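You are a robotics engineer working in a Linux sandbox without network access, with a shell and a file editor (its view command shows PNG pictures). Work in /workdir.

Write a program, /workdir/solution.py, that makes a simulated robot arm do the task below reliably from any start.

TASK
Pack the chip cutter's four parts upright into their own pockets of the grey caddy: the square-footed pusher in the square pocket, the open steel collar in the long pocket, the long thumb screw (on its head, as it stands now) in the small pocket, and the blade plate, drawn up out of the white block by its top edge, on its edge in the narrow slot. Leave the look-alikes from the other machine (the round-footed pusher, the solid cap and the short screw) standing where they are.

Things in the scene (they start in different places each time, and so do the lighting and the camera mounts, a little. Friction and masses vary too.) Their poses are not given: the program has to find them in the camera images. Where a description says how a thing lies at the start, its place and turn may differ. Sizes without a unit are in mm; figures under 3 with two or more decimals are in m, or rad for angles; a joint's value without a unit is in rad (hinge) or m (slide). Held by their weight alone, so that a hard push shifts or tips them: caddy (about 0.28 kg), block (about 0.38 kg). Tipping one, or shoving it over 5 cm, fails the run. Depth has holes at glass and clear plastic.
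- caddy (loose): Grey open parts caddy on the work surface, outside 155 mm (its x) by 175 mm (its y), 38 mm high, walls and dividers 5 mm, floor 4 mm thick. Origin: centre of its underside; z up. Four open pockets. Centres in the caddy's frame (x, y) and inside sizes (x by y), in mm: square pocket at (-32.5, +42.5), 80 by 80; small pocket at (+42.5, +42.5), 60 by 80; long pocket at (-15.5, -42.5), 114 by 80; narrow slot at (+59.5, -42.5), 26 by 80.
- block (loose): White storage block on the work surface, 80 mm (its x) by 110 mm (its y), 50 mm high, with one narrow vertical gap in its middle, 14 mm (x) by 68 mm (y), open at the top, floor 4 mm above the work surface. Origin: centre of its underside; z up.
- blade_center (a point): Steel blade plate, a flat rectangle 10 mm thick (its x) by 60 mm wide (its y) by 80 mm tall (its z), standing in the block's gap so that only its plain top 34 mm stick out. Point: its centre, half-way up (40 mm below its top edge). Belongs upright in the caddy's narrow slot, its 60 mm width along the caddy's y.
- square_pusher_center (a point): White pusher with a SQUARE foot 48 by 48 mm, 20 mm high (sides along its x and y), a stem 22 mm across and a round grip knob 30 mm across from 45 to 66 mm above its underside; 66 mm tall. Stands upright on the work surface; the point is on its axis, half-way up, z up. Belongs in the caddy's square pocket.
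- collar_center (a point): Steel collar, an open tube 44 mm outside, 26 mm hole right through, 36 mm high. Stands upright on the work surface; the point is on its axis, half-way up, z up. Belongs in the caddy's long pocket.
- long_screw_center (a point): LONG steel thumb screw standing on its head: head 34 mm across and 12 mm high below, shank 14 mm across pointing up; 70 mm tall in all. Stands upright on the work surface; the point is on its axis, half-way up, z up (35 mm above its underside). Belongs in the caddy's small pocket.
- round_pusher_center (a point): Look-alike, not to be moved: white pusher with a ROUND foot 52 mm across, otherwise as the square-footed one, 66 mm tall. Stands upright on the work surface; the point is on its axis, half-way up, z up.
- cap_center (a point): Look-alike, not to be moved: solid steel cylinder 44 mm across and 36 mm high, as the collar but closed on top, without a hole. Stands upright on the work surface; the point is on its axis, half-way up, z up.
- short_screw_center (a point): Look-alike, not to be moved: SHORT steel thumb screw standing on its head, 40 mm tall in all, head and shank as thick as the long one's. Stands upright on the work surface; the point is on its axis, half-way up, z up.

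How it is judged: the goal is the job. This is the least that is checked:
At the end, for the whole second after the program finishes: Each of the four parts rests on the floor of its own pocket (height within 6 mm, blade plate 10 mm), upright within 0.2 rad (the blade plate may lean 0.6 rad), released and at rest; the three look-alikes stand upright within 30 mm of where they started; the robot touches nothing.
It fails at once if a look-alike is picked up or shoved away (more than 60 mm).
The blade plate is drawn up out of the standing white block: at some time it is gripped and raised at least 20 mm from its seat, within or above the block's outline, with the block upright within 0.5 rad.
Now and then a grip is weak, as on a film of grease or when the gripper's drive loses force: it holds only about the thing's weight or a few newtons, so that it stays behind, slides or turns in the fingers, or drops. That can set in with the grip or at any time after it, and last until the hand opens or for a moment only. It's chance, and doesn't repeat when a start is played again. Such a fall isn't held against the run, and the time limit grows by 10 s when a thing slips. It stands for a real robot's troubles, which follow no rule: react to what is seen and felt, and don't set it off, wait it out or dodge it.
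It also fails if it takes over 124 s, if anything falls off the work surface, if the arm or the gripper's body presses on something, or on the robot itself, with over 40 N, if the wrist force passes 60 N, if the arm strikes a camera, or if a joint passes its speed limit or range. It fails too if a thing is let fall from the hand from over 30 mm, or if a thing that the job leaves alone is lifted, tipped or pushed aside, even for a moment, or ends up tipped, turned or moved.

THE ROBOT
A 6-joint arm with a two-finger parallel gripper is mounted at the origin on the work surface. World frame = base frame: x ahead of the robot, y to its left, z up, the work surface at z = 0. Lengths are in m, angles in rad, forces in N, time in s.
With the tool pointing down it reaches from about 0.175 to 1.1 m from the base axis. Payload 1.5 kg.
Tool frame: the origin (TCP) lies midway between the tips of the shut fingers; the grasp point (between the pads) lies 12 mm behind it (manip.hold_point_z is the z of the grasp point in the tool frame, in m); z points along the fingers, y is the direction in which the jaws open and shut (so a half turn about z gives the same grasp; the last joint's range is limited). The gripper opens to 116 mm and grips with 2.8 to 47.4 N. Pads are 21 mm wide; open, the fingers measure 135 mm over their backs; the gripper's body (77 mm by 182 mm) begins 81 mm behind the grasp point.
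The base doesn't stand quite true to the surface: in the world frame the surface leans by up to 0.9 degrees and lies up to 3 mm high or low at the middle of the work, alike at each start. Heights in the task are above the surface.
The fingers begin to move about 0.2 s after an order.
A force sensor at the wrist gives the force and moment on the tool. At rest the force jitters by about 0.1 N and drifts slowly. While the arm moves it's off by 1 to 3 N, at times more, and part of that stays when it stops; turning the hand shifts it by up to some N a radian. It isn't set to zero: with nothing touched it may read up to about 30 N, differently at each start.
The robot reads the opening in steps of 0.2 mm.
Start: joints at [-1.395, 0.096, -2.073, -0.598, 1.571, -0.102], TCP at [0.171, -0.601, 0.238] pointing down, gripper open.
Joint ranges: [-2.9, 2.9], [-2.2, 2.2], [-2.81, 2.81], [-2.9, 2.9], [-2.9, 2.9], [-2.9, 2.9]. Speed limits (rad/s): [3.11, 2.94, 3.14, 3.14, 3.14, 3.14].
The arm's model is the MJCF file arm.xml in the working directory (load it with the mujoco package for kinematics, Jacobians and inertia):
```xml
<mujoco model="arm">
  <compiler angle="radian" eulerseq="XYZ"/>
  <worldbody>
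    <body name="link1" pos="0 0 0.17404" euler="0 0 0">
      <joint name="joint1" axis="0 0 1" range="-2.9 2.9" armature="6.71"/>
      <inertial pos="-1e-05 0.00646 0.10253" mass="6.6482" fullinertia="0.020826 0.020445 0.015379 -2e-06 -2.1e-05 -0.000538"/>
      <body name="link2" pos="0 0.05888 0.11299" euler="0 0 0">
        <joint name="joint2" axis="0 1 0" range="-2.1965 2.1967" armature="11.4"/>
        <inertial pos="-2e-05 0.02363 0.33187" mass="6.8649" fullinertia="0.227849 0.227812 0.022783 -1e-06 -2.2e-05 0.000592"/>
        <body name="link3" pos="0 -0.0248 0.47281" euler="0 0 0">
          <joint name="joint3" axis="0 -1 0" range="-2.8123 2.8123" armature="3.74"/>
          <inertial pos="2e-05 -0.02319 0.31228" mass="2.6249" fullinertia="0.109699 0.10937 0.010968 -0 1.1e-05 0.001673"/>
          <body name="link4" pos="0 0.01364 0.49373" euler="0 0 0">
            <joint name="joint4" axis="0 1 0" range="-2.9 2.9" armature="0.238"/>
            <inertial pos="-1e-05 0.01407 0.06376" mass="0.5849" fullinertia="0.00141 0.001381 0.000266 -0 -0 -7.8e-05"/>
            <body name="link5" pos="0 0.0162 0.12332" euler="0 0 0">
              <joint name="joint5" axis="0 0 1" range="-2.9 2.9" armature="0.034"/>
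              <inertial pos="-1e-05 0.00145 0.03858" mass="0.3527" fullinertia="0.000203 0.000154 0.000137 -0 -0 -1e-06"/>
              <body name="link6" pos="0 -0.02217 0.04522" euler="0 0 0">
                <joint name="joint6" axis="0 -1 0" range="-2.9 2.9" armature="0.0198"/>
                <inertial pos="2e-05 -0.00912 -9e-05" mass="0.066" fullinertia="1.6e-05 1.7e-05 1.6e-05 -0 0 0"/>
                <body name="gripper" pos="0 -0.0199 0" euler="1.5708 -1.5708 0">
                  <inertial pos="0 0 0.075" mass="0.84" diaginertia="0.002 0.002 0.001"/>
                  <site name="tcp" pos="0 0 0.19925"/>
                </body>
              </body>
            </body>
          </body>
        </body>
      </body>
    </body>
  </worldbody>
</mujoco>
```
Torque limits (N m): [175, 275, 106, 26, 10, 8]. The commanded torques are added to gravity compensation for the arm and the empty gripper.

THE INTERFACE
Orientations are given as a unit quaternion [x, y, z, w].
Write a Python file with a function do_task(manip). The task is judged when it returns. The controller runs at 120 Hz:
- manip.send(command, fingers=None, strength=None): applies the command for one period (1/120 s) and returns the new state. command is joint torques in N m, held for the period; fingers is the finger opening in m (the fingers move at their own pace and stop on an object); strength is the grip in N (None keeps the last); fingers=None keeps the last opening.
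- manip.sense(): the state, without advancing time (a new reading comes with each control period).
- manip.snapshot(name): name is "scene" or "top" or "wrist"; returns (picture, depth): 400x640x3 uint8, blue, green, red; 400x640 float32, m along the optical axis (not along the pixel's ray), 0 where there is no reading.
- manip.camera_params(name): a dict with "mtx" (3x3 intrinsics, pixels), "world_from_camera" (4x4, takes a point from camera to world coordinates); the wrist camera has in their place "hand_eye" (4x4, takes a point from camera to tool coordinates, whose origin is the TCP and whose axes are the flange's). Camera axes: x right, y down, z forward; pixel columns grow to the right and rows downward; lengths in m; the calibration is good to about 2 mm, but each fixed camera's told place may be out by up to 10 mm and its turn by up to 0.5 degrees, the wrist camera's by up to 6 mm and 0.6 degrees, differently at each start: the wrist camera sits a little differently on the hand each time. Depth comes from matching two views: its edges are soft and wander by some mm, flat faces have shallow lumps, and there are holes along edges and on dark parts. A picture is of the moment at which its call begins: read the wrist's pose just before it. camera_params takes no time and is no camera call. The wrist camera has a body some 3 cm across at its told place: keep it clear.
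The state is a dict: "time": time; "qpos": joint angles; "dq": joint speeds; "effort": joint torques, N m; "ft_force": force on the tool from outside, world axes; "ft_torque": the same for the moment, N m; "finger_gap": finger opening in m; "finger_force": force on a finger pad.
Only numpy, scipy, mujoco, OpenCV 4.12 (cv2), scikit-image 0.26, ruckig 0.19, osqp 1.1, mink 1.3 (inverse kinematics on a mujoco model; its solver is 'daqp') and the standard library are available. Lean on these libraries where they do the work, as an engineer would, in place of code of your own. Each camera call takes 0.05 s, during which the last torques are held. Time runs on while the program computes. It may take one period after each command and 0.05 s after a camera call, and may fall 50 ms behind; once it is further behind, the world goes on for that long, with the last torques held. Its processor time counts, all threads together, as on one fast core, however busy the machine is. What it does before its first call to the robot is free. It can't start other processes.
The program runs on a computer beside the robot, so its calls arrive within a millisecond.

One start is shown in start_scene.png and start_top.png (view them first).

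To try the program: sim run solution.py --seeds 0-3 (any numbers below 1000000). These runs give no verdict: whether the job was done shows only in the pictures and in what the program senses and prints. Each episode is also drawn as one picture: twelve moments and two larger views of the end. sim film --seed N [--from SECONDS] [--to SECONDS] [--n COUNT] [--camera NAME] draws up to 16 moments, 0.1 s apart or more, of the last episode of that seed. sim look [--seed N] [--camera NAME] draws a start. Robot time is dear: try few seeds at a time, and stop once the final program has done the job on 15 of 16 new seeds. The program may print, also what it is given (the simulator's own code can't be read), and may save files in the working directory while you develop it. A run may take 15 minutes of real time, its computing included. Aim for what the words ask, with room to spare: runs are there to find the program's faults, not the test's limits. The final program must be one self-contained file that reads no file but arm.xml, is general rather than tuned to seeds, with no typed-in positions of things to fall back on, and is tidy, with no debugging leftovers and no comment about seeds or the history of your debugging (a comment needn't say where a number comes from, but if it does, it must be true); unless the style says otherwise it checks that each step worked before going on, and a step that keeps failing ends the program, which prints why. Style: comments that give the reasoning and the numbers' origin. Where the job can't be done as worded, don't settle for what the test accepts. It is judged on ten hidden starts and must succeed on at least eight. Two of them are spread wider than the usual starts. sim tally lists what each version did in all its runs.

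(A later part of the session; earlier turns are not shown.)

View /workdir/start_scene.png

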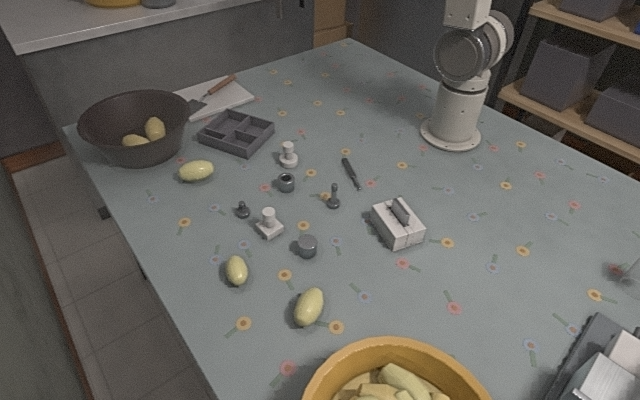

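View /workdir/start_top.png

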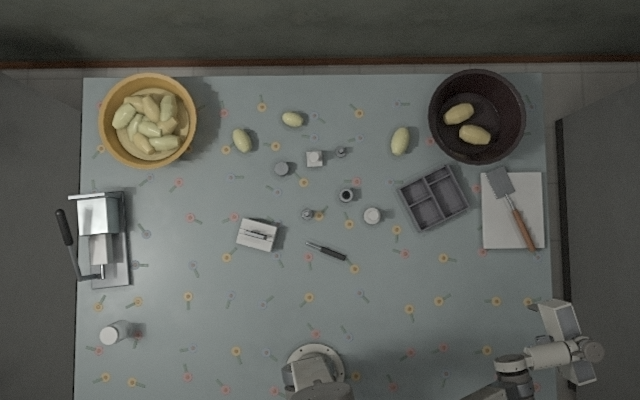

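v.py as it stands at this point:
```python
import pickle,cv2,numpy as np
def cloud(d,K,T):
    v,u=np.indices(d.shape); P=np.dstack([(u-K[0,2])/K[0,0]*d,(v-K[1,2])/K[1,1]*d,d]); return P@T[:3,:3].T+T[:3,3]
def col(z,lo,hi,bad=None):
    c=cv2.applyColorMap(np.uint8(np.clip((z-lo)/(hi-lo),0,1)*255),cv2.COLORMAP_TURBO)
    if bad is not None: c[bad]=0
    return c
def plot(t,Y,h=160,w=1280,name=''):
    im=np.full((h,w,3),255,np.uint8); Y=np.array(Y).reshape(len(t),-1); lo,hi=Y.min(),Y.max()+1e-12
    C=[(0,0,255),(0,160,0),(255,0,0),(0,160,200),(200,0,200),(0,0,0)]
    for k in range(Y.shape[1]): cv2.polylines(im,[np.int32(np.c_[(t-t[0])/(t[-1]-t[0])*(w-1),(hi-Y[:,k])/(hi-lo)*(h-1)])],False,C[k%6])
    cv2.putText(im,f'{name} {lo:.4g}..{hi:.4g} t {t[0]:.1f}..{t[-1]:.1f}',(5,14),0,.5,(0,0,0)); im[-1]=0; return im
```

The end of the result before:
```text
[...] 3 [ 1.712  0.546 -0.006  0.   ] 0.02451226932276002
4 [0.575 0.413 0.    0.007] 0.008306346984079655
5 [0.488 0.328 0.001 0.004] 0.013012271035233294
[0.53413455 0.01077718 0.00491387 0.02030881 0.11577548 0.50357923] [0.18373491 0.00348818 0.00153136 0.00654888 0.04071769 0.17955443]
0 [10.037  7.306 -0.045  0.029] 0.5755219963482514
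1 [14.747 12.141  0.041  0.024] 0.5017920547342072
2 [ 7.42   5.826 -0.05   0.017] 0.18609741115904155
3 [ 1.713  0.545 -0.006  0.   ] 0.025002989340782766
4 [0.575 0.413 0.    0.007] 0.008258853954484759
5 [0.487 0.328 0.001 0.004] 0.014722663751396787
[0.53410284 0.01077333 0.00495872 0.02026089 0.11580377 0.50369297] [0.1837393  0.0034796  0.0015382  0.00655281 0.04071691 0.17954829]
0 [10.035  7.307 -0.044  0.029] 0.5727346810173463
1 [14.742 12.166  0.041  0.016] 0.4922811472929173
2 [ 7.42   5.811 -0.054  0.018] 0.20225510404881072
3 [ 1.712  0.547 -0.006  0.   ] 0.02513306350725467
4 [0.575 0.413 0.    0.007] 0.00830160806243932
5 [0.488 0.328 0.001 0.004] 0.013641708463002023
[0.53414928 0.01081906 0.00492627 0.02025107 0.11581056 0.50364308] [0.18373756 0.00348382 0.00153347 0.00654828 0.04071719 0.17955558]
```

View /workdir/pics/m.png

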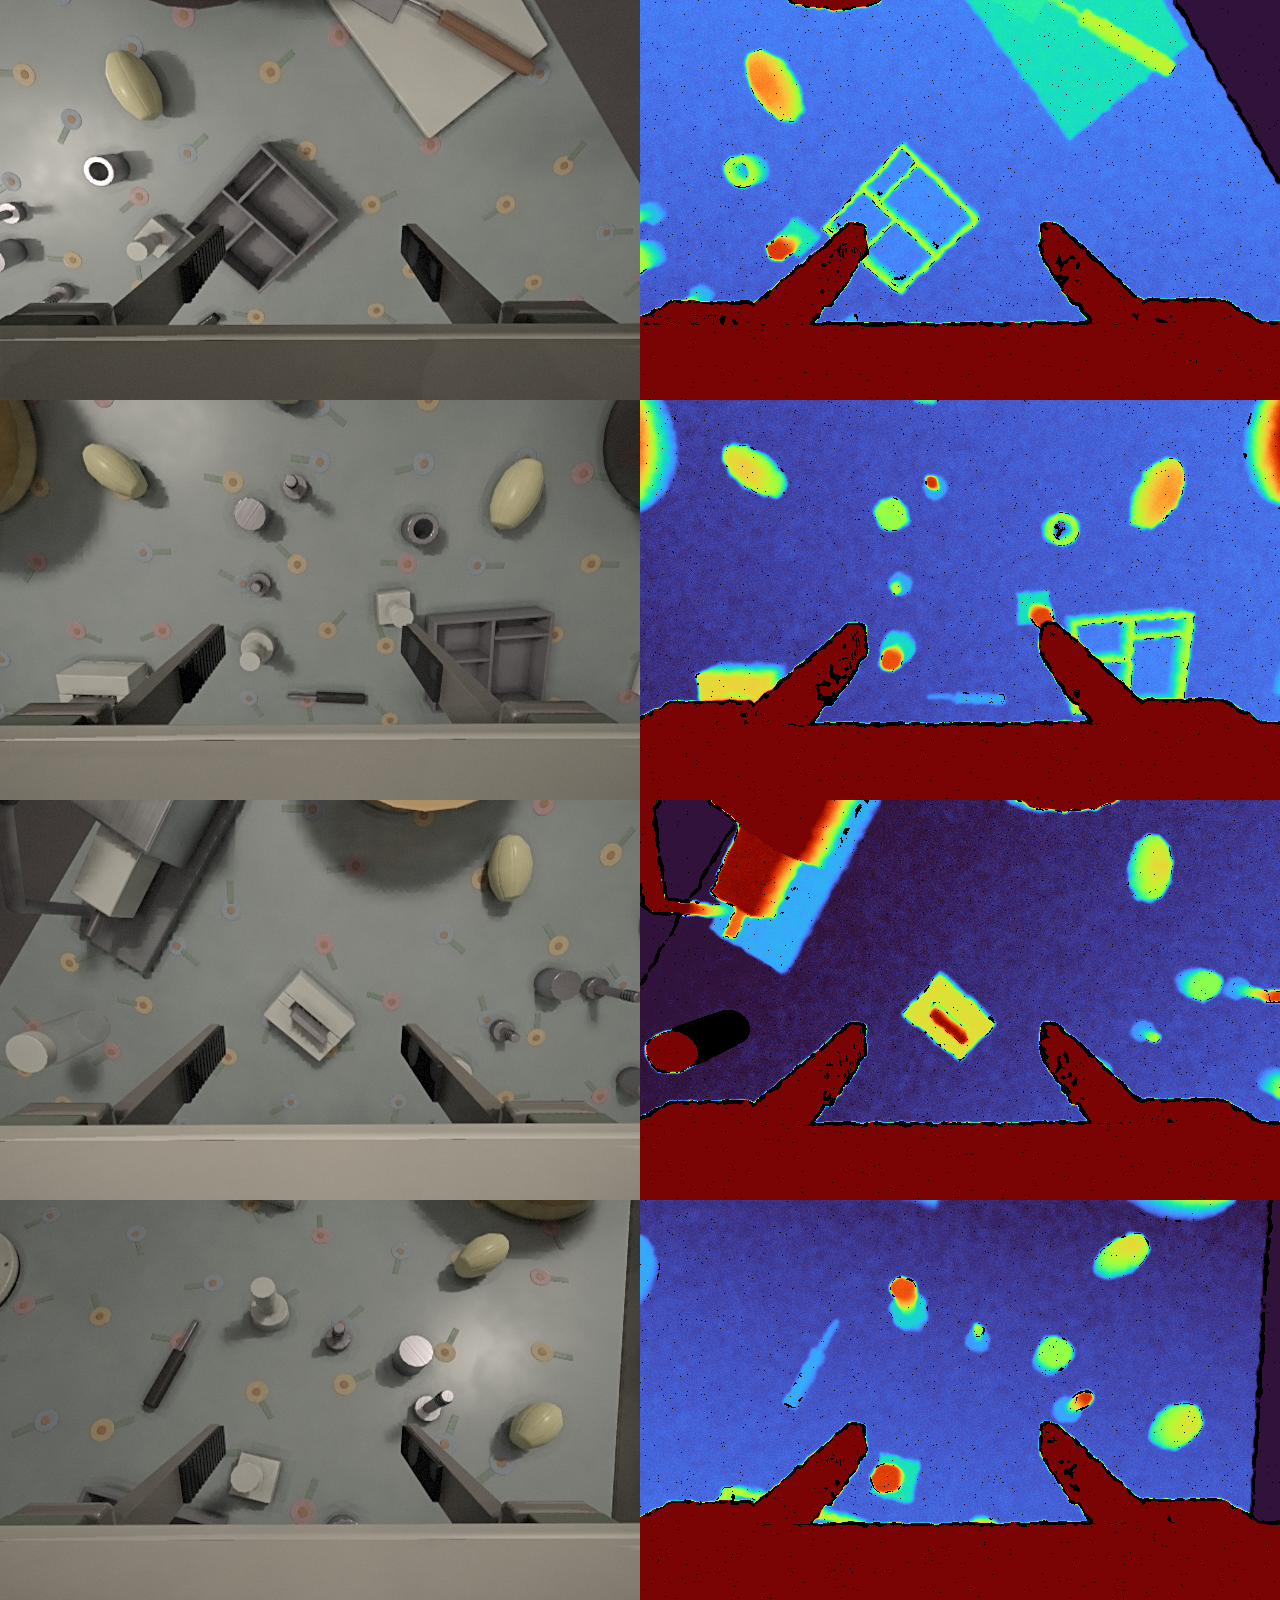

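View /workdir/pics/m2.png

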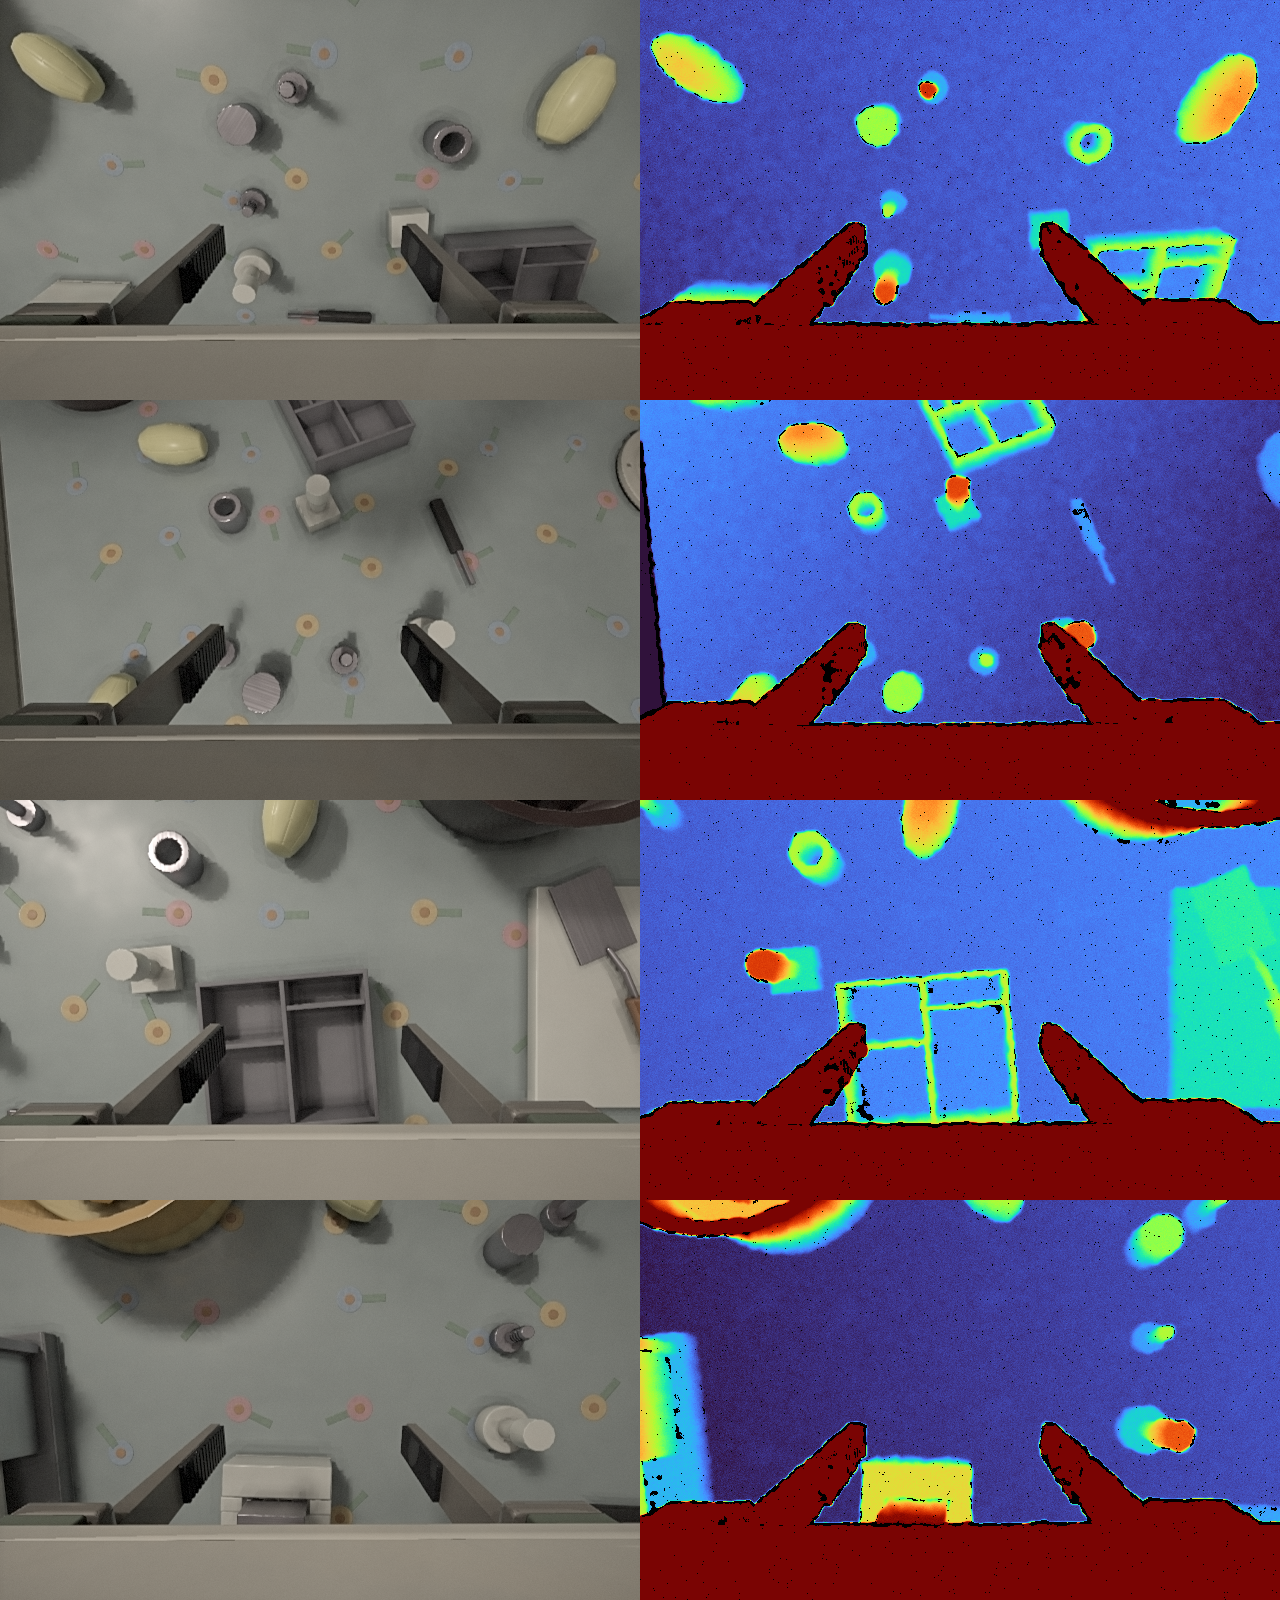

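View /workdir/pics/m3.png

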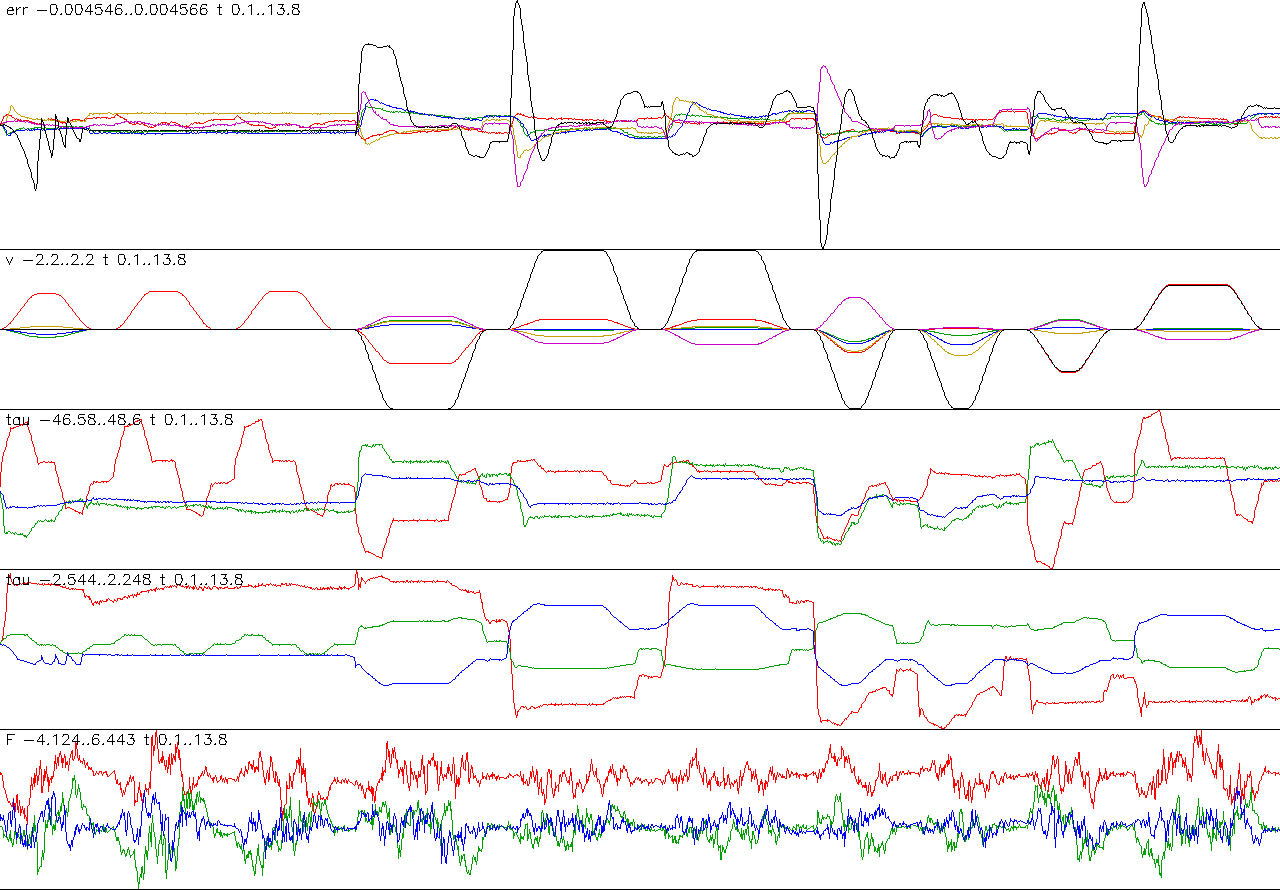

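```bash
cd /workdir; cat > a_head.py <<'E'
import itertools
from dataclasses import dataclass

import cv2
import mink
import mujoco
import numpy as np
from numpy.linalg import inv, norm
from ruckig import InputParameter, Ruckig, Trajectory
from scipy.interpolate import CubicSpline
from scipy.optimize import least_squares
from scipy.spatial.transform import Rotation
from skimage.measure import marching_cubes

DT = 1 / 120
MM = 1e-3
TIME_LIMIT = 124.0
cv2.setNumThreads(1)  # processor time of all threads counts, so more threads gain nothing


class Failure(Exception):
    """Ends the program; the text says why."""


# ------------------------------------------------------------------ poses

def pose(p=(0, 0, 0), R=np.eye(3)):
    T = np.eye(4)
    T[:3, :3], T[:3, 3] = R, p
    return T


def turn(axis, angle):
    return pose(R=Rotation.from_euler(axis, angle).as_matrix())


def nudge(x):
    """Pose from six numbers: a shift and a rotation vector."""
    return pose(x[:3], cv2.Rodrigues(np.asarray(x[3:6], float))[0])


def apply(T, points):
    return points @ T[:3, :3].T + T[:3, 3]


def lean(T):
    """Angle between a frame's z axis and straight up."""
    return np.arccos(np.clip(T[2, 2], -1, 1))


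def circle(count):
    return np.arange(count) * 2 * np.pi / count


def raised(T, height):
    return pose((0, 0, height)) @ T


DOWN = turn('x', np.pi)  # tool pointing down, its x (the camera's side) ahead


E
cat > b_shapes.py <<'E'
# ------------------------------------------------------------------ the things, as the task gives them

def prism(*overshoot):
    """Signed distance to a solid, given how far a point is beyond each pair of its faces."""
    outside = np.sqrt(sum(np.maximum(o, 0) ** 2 for o in overshoot))
    return outside + np.minimum(np.maximum.reduce(overshoot), 0)


def box(sx, sy, z0, z1, x=0, y=0):
    return lambda p: prism(abs(p[0] - x) - sx / 2, abs(p[1] - y) - sy / 2,
                           abs(p[2] - (z0 + z1) / 2) - (z1 - z0) / 2)


def rod(across, z0, z1):
    return lambda p: prism(np.hypot(p[0], p[1]) - across / 2,
                           abs(p[2] - (z0 + z1) / 2) - (z1 - z0) / 2)


class Shape:
    """A solid described in mm and used in m. Origin: centre of its underside, z up.

    `deck` is the height of the flat top that the search looks for; `fold` is how
    many times it repeats in a full turn about z (0 for a round thing).
    """

    def __init__(self, name, size, solids, hollows=(), deck=None, fold=0):
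        self.name, self.solids, self.hollows, self.fold = name, solids, hollows, fold
        self.size = np.array(size) * MM
        self.deck = (deck or size[2]) * MM
        # Surface samples; the odd offset keeps the grid off the faces.
        step = 2 * MM if max(size) < 100 else 3 * MM
        corner = -self.size * (0.5, 0.5, 0) - 1.37 * step
        counts = (self.size / step).astype(int) + 4
        grid = corner + np.moveaxis(np.indices(counts), 0, -1) * step
        field = self.distance(grid.reshape(-1, 3)).reshape(counts)
        vertices, _, normals, _ = marching_cubes(field, 0)
        self.skin, self.normals = corner + vertices * step, -normals
        self.centre = np.array([0, 0, self.size[2] / 2])

    def distance(self, points):
        p = np.ascontiguousarray(points.T) / MM
        d = np.minimum.reduce([solid(p) for solid in self.solids])
        for hollow in self.hollows:
            d = np.maximum(d, -hollow(p))
        return d * MM

    def near(self, T, points, reach):
        """Mask of the points that lie within `reach` of this shape at pose T."""
        radius = norm(self.size) / 2 + reach
        offset = points - apply(T, self.centre).astype(points.dtype)
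        mask = np.einsum('ij,ij->i', offset, offset) < radius ** 2
        mask[mask] = self.distance(apply(inv(T), points[mask])) < reach
        return mask


GRIP = [rod(22, 0, 66), rod(30, 45, 66)]
PUSHER = Shape('square-footed pusher', (48, 48, 66), [box(48, 48, 0, 20)] + GRIP, fold=4)
COLLAR = Shape('collar', (44, 44, 36), [rod(44, 0, 36)], [rod(26, -50, 90)])
SCREW = Shape('long screw', (34, 34, 70), [rod(34, 0, 12), rod(14, 0, 70)])
BLADE = Shape('blade plate', (10, 60, 80), [box(10, 60, 0, 80)], fold=2)
LOOK_ALIKE = {
    PUSHER: Shape('round-footed pusher', (52, 52, 66), [rod(52, 0, 20)] + GRIP),
    COLLAR: Shape('cap', (44, 44, 36), [rod(44, 0, 36)]),
    SCREW: Shape('short screw', (34, 34, 40), [rod(34, 0, 12), rod(14, 0, 40)]),
}
# Pocket centre (x, y) and inside size (x, y) in the caddy's frame, mm.
POCKETS = {BLADE: (59.5, -42.5, 26, 80), SCREW: (42.5, 42.5, 60, 80),
           PUSHER: (-32.5, 42.5, 80, 80), COLLAR: (-15.5, -42.5, 114, 80)}
FLOOR = 4 * MM  # of the caddy and of the block's gap
CADDY = Shape('caddy', (155, 175, 38), [box(155, 175, 0, 38)],
              [box(sx, sy, 4, 200, x, y) for x, y, sx, sy in POCKETS.values()], fold=1)
BLOCK = Shape('block', (80, 110, 50), [box(80, 110, 0, 50)], [box(14, 68, 4, 200)], fold=2)
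SMALL = [*LOOK_ALIKE, *LOOK_ALIKE.values()]


E
cat > c_vision.py <<'E'
# ------------------------------------------------------------------ seeing

# Height maps cover what the arm can reach in front of it.
CELL = 2.5 * MM
MAP_CORNER = np.array([0.05, -0.85])
MAP_SIZE = (440, 680)
ABOVE_TABLE = 5 * MM  # several times the wrist camera's depth noise


def cells(points):
    index = ((points[..., :2] - MAP_CORNER) / CELL).astype(int)
    return (np.clip(index[..., 0], 0, MAP_SIZE[0] - 1), np.clip(index[..., 1], 0, MAP_SIZE[1] - 1))


def height_map(points):
    heights = np.zeros(MAP_SIZE, np.float32)
    np.maximum.at(heights, cells(points), points[:, 2].astype(np.float32))
    return heights


def thin(points, count):
    return points[::max(1, len(points) // count)]


class View:
    """One wrist picture, as points in the camera's frame that can be put in any other."""

    def __init__(self, picture, depth, mtx, flange):
        self.picture, self.mtx, self.flange = picture, mtx, flange
        self.depth = depth = np.where(depth > 0, depth, cv2.medianBlur(depth, 3))
        v, u = np.indices(depth.shape, np.float32)
        f = np.float32(mtx[0, 0])
        x, y = (u - np.float32(mtx[0, 2])) / f, (v - np.float32(mtx[1, 2])) / f
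        # Soft depth edges leave a skirt of false points behind every outline. They
        # seem to lie on a face seen edge-on, so faces over 70 degrees off are dropped.
        du, dv = (cv2.Sobel(depth, cv2.CV_32F, *order) * (f / 8) for order in ((1, 0), (0, 1)))
        length = np.sqrt((du ** 2 + dv ** 2 + (depth + x * du + y * dv) ** 2) * (1 + x * x + y * y))
        good = (depth > 0.34 * length) & (cv2.erode(depth, np.ones((3, 3))) > 0)
        self.raw = np.dstack([x * depth, y * depth, depth])[good]

    def place(self, camera):
        """Put the camera at this pose; keep the points that stand out from the table."""
        self.camera = camera
        points = apply(camera.astype(np.float32), self.raw)
        # The fingertips are 0.19 m from the camera, and looks are taken from further off.
        self.points = points[(points[:, 2] > ABOVE_TABLE) & (self.raw[:, 2] > 0.215)]
        return self

    def project(self, points):
        """Pixel (row, column) and depth of points, and which of them are in the picture."""
        p = apply(inv(self.camera), points)
        uv = np.rint(p @ self.mtx[:2].T / p[:, 2:]).astype(int)
        inside = np.all((uv >= 0) & (uv < self.depth.shape[::-1]), axis=1) & (p[:, 2] > 0)
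        return (uv[inside, 1], uv[inside, 0]), p[inside, 2], inside


def table_plane(view, camera):
    """Points on the table (camera frame), and `camera` corrected to make them level at z = 0."""
    raw = thin(view.raw, 4000).astype(float)
    p = apply(camera, raw)
    A = np.c_[p[:, :2] - camera[:2, 3], np.ones(len(p))]
    c = np.zeros(3)
    for band in (25, 10, 5, 3, 2):  # the first covers the told errors of base and camera
        on = abs(p[:, 2] - A @ c) < band * MM
        if on.sum() < 200:
            raise Failure('the wrist camera does not see the work surface')
        c = np.linalg.lstsq(A[on], p[on, 2], rcond=None)[0]
    foot = pose((*camera[:2, 3], 0))
    return raw[on], foot @ nudge([0, 0, -c[2], -c[1], c[0], 0]) @ inv(foot) @ camera


SLIDE, SLIDE_AND_TURN, FREE = [0, 1], [0, 1, 5], [0, 1, 2, 3, 4, 5]


def fit(shape, T, points, axes=None, scales=(4 * MM, MM), count=400):
    """Move a shape, along the given axes of its own frame, until the points lie on it."""
    axes = axes or (SLIDE_AND_TURN if shape.fold else SLIDE)
    T = T @ pose(shape.centre)
    local = apply(inv(T), thin(points, count))
    x = np.zeros(6)
    unit = np.array([1, 1, 1, 30, 30, 30])[axes]  # 1 mm counts as a turn of 1 mm at 33 mm

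    def residual(values):
        x[axes] = values * unit
        move = nudge(x)
        # The light pull to the start pins down what the points leave open.
        return np.r_[shape.distance((local - move[:3, 3]) @ move[:3, :3] + shape.centre), 0.2 * values]

    values = np.zeros(len(axes))
    for scale in scales:
        values = least_squares(residual, values, loss='cauchy', f_scale=scale, x_scale=5 * MM,
                               ftol=1e-3, gtol=None, max_nfev=20).x
    x[axes] = values * unit
    return T @ nudge(x) @ pose(-shape.centre)


def evidence(shape, T, views):
    """Of the skin that faces the cameras: the shares confirmed by depth and seen through."""
    skin, normals = apply(T, thin(shape.skin, 2500)), thin(shape.normals, 2500) @ T[:3, :3].T
    confirmed = hollow = facing = 0
    for view in views:
        rays = view.camera[:3, 3] - skin
        front = np.sum(rays * normals, axis=1) > 0.5 * norm(rays, axis=1)
        pixels, expected, _ = view.project(skin[front])
        beyond = view.depth[pixels] - expected
        facing += front.sum()
        confirmed += np.sum(abs(beyond) < 3 * MM)
        hollow += np.sum(beyond > 6 * MM)
    return confirmed / max(facing, 1), hollow / max(confirmed + hollow, 1)


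def match(shape, T, views, points):
    """0..1: how well a shape explains the points around it without filling empty space."""
    close = points[shape.near(T, points, 10 * MM)]
    confirmed, hollow = evidence(shape, T, views)
    if len(close) < 30 or confirmed < 0.15:
        return 0.0
    return np.mean(abs(shape.distance(apply(inv(T), close))) < 2.5 * MM) * (1 - hollow)


def search(shape, views, guesses=2):
    """Best (match, pose) of a shape standing anywhere on the table in these views."""
    points = np.vstack([view.points for view in views])
    heights = height_map(points)
    level = cv2.GaussianBlur((abs(heights - shape.deck) < 8 * MM).astype(np.float32), (0, 0), 1)
    level[::2, ::2] += 0.02  # a faint texture, so that bare table has a defined correlation
    half = int(norm(shape.size[:2]) / 2 / CELL) + 3
    plan = np.dstack([*(np.indices((2 * half + 1,) * 2) - half) * CELL,
                      np.full((2 * half + 1,) * 2, shape.deck - MM)]).reshape(-1, 3)
    # The small parts have round tops, so only the caddy and block need turned templates.
    yaws = circle(60)[:60 // shape.fold] if shape.fold in (1, 2) else np.zeros(1)
    peaks = []
    for yaw in yaws:
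        template = (shape.distance(apply(turn('z', -yaw), plan)) < 0).reshape(2 * half + 1, -1)
        template = cv2.GaussianBlur(template.astype(np.float32), (0, 0), 1)
        score = cv2.matchTemplate(level, template, cv2.TM_CCOEFF_NORMED)
        for _ in range(guesses):
            _, value, _, (j, i) = cv2.minMaxLoc(score)
            cv2.circle(score, (j, i), half, -1, -1)
            xy = MAP_CORNER + (np.array([i, j]) + half + 0.5) * CELL
            peaks.append((value, pose((*xy, 0)) @ turn('z', yaw)))
    best = 0.0, None
    for _, T in sorted(peaks, key=lambda peak: -peak[0])[:guesses]:
        close = points[shape.near(T, points, 12 * MM)]
        if len(close) < 30:
            continue
        for yaw in circle(12)[:3] if shape.fold == 4 else [0]:
            found = fit(shape, T @ turn('z', yaw), close)
            best = max(best, (match(shape, found, views, points), found), key=lambda b: b[0])
    return best


def calibrate(views, hand_eye):
    """True camera mount and table pose, from views with the hand turned and tilted differently.

    A wrong mount makes the table and the small parts seem to move from view to
    view; the mount is solved for that keeps them still.
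    """
    planes, marks = [], []
    for view in views:
        on_table, camera = table_plane(view, view.flange @ hand_eye)
        planes.append((view, thin(on_table, 150)))
        view.place(camera)
        for number, shape in enumerate(SMALL):
            quality, T = search(shape, [view])
            if quality > 0.7:
                marks.append((view, number, apply(inv(camera), apply(T, shape.centre))))

    def frames(x):
        return hand_eye @ nudge(x[:6]), nudge([0, 0, x[6], x[7], x[8], 0])

    def scatter(x):
        mount, table = frames(x)
        spots = np.array([apply(inv(table) @ view.flange @ mount, p)[:2] for view, _, p in marks])
        numbers = np.array([number for _, number, _ in marks])
        return (spots - x[9:].reshape(-1, 2)[numbers]).ravel()

    def residual(x):
        mount, table = frames(x)
        heights = [apply(inv(table) @ view.flange @ mount, p)[:, 2] for view, p in planes]
        # The told mount is kept as a weak prior: 6 mm or 0.01 rad weigh as one 1 mm miss.
        return np.r_[scatter(x), 0.3 * np.concatenate(heights), x[:3] / 6, x[3:6] / 10]

    if len(marks) < 2 * len(views):
        raise Failure('too few of the small parts are seen to calibrate the wrist camera')
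    x = np.zeros(9 + 2 * len(SMALL))
    for view, number, p in marks:
        x[9 + 2 * number:11 + 2 * number] = apply(view.camera, p)[:2]
    for scale in (5 * MM, MM):
        x = least_squares(residual, x, loss='cauchy', f_scale=scale, x_scale=MM, gtol=None).x
    if np.median(abs(scatter(x))) > 1.5 * MM:
        raise Failure('the views disagree even after calibrating the wrist camera')
    DEBUG(x, scatter(x), residual(x), marks)
    return frames(x)


E
cat a_head.py b_shapes.py c_vision.py > vis.py; cat > t1.py <<'E'
import time,glob,pickle
t=time.time()
import vis
from vis import *
from v import col
print('import',time.time()-t)
np.set_printoptions(precision=2,suppress=True,linewidth=170)
def D(x,s,r,m): print(' x',x[:9]*1e3,'n',len(m),'scatter',np.percentile(abs(s),[50,90,100])*1e3,'plane',r[len(s):-6].std()/.3*1e3)
vis.DEBUG=D
for S in (PUSHER,CADDY): print(len(S.skin),np.mean(S.distance(S.skin+S.normals*1e-3)>0))
ims=[]
for f in sorted(glob.glob('data/p2*')):
    o=pickle.load(open(f,'rb'));wp=o['wp'];t=time.time()
    V=[View(im,d,wp['mtx'],T) for T,(im,d),g in o['views']];print('views',time.time()-t)
    for sub in (range(8),[1,3,4,5],[0,1,2,3,5]):
        t=time.time();he,tab=calibrate([V[i] for i in sub],wp['hand_eye']);print('cal',time.time()-t)
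        P=np.vstack([apply(he,v.raw) for v in V[:4]]);k=(P[:,2]>-.05)&(P[:,2]<-.015)&(abs(P[:,0])<.006)&(abs(abs(P[:,1])-.058)<.008)
        l,r=np.median(P[k&(P[:,1]>0),1]),np.median(P[k&(P[:,1]<0),1]);k=(P[:,2]<-.12)&(abs(P[:,1])<.03)
        print('   fingers mid',(l+r)/2*1e3,(l-r)*1e3,'body x',np.median(P[k,0])*1e3,'z',np.percentile(P[(P[:,2]<-.08)&(abs(P[:,1])<.03),2],99)*1e3)
    for v in V: v.place(inv(tab)@v.flange@he)
    print('plane off',[ round(apply(v.camera,table_plane(v,v.camera)[0])[:,2].mean()*1e3,2) for v in V])
    P=np.vstack([v.points for v in V[:6]]);im=col(height_map(P),0,.11)
    for S in SMALL+[CADDY,BLOCK]:
        t=time.time();q,T=search(S,V[:6]);t=time.time()-t
        alt=[match(s,fit(s,T,P[S.near(T,P,.012)]),V[:6],P) for s in SMALL] if S in SMALL else []
        per=[(fit(S,T,v.points[S.near(T,v.points,.008)])[:2,3]-T[:2,3])*1e3 for v in V if evidence(S,T,[v])[0]>.3]
        print(S.name,round(q,2),T[:2,3]*1e3,round(t,2),np.array(alt),np.array(evidence(S,T,V[:6])),norm(per,axis=1))
        k=apply(T,S.skin[S.skin[:,2]>S.deck-.001]);im[cells(k[::3])]=255
    ims.append(cv2.resize(im[60:360,60:620][::-1,::-1],None,fx=2,fy=2,interpolation=0))
cv2.imwrite('pics/m.png',np.vstack(ims))
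E
OMP_NUM_THREADS=1 OPENBLAS_NUM_THREADS=1 python t1.py
```

View /workdir/pics/m.png

```text
import 0.5227432250976562
3468 1.0
13668 1.0
views 0.09791302680969238
 x [ -0.32  -3.92  -5.25  -0.41  -3.92  -4.84  -3.14 -12.6   -4.66] n 40 scatter [  0.58   3.77 233.74] plane 0.8068638656737442
cal 0.9322640895843506
   fingers mid 0.0566511657848906 116.13154834562803 body x 22.507556408633818 z -116.89964373167209
 x [ -0.14  -3.94  -5.48  -0.31  -3.93  -5.55  -2.83 -12.4   -4.59] n 20 scatter [  0.28  23.1  233.37] plane 0.7888269112592607
cal 0.5344967842102051
   fingers mid 0.2555811190185602 116.1314724988864 body x 22.5882825964913 z -117.12041891440053
 x [ -0.15  -3.84  -8.52  -0.39  -3.91  -4.62   0.03 -12.59  -4.53] n 23 scatter [  0.56   2.17 124.74] plane 0.7931686395623158
cal 0.5846493244171143
   fingers mid 0.2115414753848452 116.12143788171483 body x 23.223580543811043 z -120.0940564548997
plane off [np.float64(-0.1), np.float64(-0.07), np.float64(-0.04), np.float64(0.07), np.float64(0.09), np.float64(0.08), np.float64(0.21), np.float64(0.31), np.float64(0.55), np.float64(0.58)]
square-footed pusher 0.81 [546.64  14.82] 0.05 [0.81 0.   0.   0.78 0.   0.  ] [0.61 0.14] [1.66 1.75 1.79 1.53 0.55 2.36 1.   1.17 1.44 2.02]
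collar 0.76 [ 667.53 -135.04] 0.02 [0.   0.76 0.   0.   0.49 0.  ] [0.49 0.17] [1.36 1.43 0.55 1.29 1.96 1.39 0.82]
long screw 0.89 [566.14 167.34] 0.02 [0.   0.   0.89 0.   0.   0.86] [0.5 0.1] [0.2  0.37 0.33 0.92 1.13 0.87 0.91]
round-footed pusher 0.87 [ 534.18 -111.29] 0.02 [0.73 0.   0.   0.87 0.   0.  ] [0.45 0.11] [1.3  1.41 1.74 0.55 0.29 1.25 1.92 0.18]
cap 0.87 [488.06  97.53] 0.02 [0.   0.67 0.   0.   0.87 0.  ] [0.5  0.12] [1.56 1.63 0.92 1.58 1.13 2.44 0.64]
short screw 0.84 [650.43  38.98] 0.02 [0.   0.   0.58 0.   0.   0.84] [0.63 0.12] [1.98 1.32 1.63 0.47 0.57 0.87 1.1  1.7  1.52 2.18]
caddy 0.87 [363.05 365.32] 0.22 [] [0.17 0.1 ] [0.38]
block 0.9 [ 418.37 -259.85] 0.11 [] [0.26 0.07] [0.43 2.1  2.69 0.62 2.14 3.12 1.94]
views 0.05936074256896973
 x [ -0.56  -0.08   0.26   2.43   3.98   2.41  -4.63 -12.53  -4.57] n 41 scatter [  0.6   65.24 240.36] plane 0.7963760700031018
cal 0.8726770877838135
   fingers mid 0.07299206348702902 116.25034628237277 body x 22.47788634166716 z -115.76367066948286
 x [ -0.52  -0.34  -0.2    2.28   3.73   0.93  -4.1  -11.97  -4.41] n 22 scatter [  0.35   2.12 215.3 ] plane 0.7549640801946759
cal 0.4691741466522217
   fingers mid 0.12963260081341743 116.24459424375355 body x 22.82966740746479 z -116.15438805437324
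 x [ -0.61  -0.19   0.18   2.26   4.08   2.38  -4.6  -12.49  -4.42] n 24 scatter [  0.6  109.94 240.63] plane 0.80777846166488
cal 0.5997881889343262
   fingers mid 0.03533592876606498 116.24845728446492 body x 22.59725651064333 z -115.81651777767023
plane off [np.float64(-0.11), np.float64(-0.15), np.float64(-0.18), np.float64(0.26), np.float64(0.21), np.float64(0.29), np.float64(0.27), np.float64(0.28), np.float64(0.66), np.float64(0.54)]
square-footed pusher 0.86 [ 530.47 -119.02] 0.06 [0.86 0.   0.   0.78 0.   0.  ] [0.43 0.12] [0.87 2.12 0.89 1.04 1.59 2.34 2.68]
collar 0.78 [ 650.88 -148.34] 0.02 [0.   0.78 0.   0.   0.49 0.  ] [0.51 0.13] [2.23 2.17 3.48 1.25 2.24 1.8  1.22 1.93]
long screw 0.83 [708.65  28.25] 0.02 [0.   0.   0.83 0.   0.   0.84] [0.53 0.12] [3.   1.96 1.76 1.15 2.87 2.13 1.69 2.93 1.46]
round-footed pusher 0.91 [464.21  94.01] 0.02 [0.78 0.   0.   0.91 0.   0.  ] [0.37 0.09] [0.46 0.12 0.52 0.04 0.91 1.02]
cap 0.85 [671.19  90.2 ] 0.02 [0.   0.64 0.   0.   0.85 0.  ] [0.73 0.12] [1.4  2.94 3.24 2.86 0.48 0.2  0.32 3.76]
short screw 0.89 [567.32  86.62] 0.02 [0.   0.   0.66 0.   0.   0.89] [0.6  0.08] [2.51 0.68 1.98 0.77 0.31 0.32 0.44 1.87 1.99]
caddy 0.92 [ 445.13 -269.1 ] 0.22 [] [0.26 0.07] [2.64 0.55 0.58 0.74 0.96 2.36]
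block 0.94 [391.65 343.97] 0.11 [] [0.2  0.03] [0.27 0.3  0.81]
views 0.045021772384643555
 x [  0.49   2.71  -5.58   3.05  -0.07   6.58  -3.39 -12.64  -4.23] n 37 scatter [  0.57  72.54 144.23] plane 0.8066062918257287
cal 0.9372949600219727
   fingers mid 0.3060646693650061 115.95001536239225 body x 22.46235327737537 z -115.61101200541444
 x [  0.29   2.69  -7.12   2.97  -0.03   6.75  -1.81 -12.68  -4.05] n 20 scatter [  0.34  11.72 143.44] plane 0.7971784029209765
cal 0.48919129371643066
   fingers mid 0.10327672981328903 115.92929586844112 body x 22.850764959312187 z -117.1039030678043
 x [  0.26   2.77  -7.23   3.07  -0.09   6.4   -1.76 -12.6   -4.16] n 21 scatter [  0.43   2.   143.79] plane 0.8097723139981036
cal 0.5772771835327148
   fingers mid 0.0766102542700195 115.92735700532401 body x 22.8047850164245 z -117.22702058939358
plane off [np.float64(-0.1), np.float64(-0.04), np.float64(-0.01), np.float64(0.05), np.float64(-0.07), np.float64(0.07), np.float64(0.0), np.float64(0.16), np.float64(0.2), np.float64(0.26)]
square-footed pusher 0.88 [539.5  -56.25] 0.06 [0.88 0.   0.   0.8  0.   0.  ] [0.51 0.11] [0.6  1.22 2.29 0.22 0.11 1.9  3.16 0.7  0.36]
collar 0.79 [627.06 -31.99] 0.02 [0.   0.79 0.   0.   0.51 0.  ] [0.69 0.19] [0.47 2.69 0.17 0.29 0.27 1.04 1.6  1.55 0.28 0.68]
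long screw 0.84 [516.35  27.07] 0.02 [0.   0.   0.84 0.   0.   0.84] [0.44 0.14] [0.69 0.98 1.12 0.99 0.29 0.36 1.58 0.9  0.68]
round-footed pusher 0.92 [435.69  87.23] 0.02 [0.8  0.   0.   0.92 0.   0.  ] [0.39 0.07] [0.7  0.4  0.58 0.27 0.61 0.29 0.82]
cap 0.9 [718.76 -91.93] 0.02 [0.   0.68 0.   0.   0.89 0.  ] [0.6 0.1] [0.74 3.24 1.48 0.96 0.51 1.42 1.03]
short screw 0.91 [673.14  76.23] 0.02 [0.   0.   0.68 0.   0.   0.9 ] [0.67 0.08] [1.21 1.48 1.12 0.66 1.04 0.91 0.94 1.04 0.8 ]
caddy 0.87 [626.58 276.  ] 0.22 [] [0.42 0.11] [0.65 0.88 0.86 0.26 0.34 1.06]
block 0.93 [ 523.93 -359.54] 0.12 [] [0.36 0.05] [1.5  2.16 1.29 3.52 2.99 3.6 ]
```

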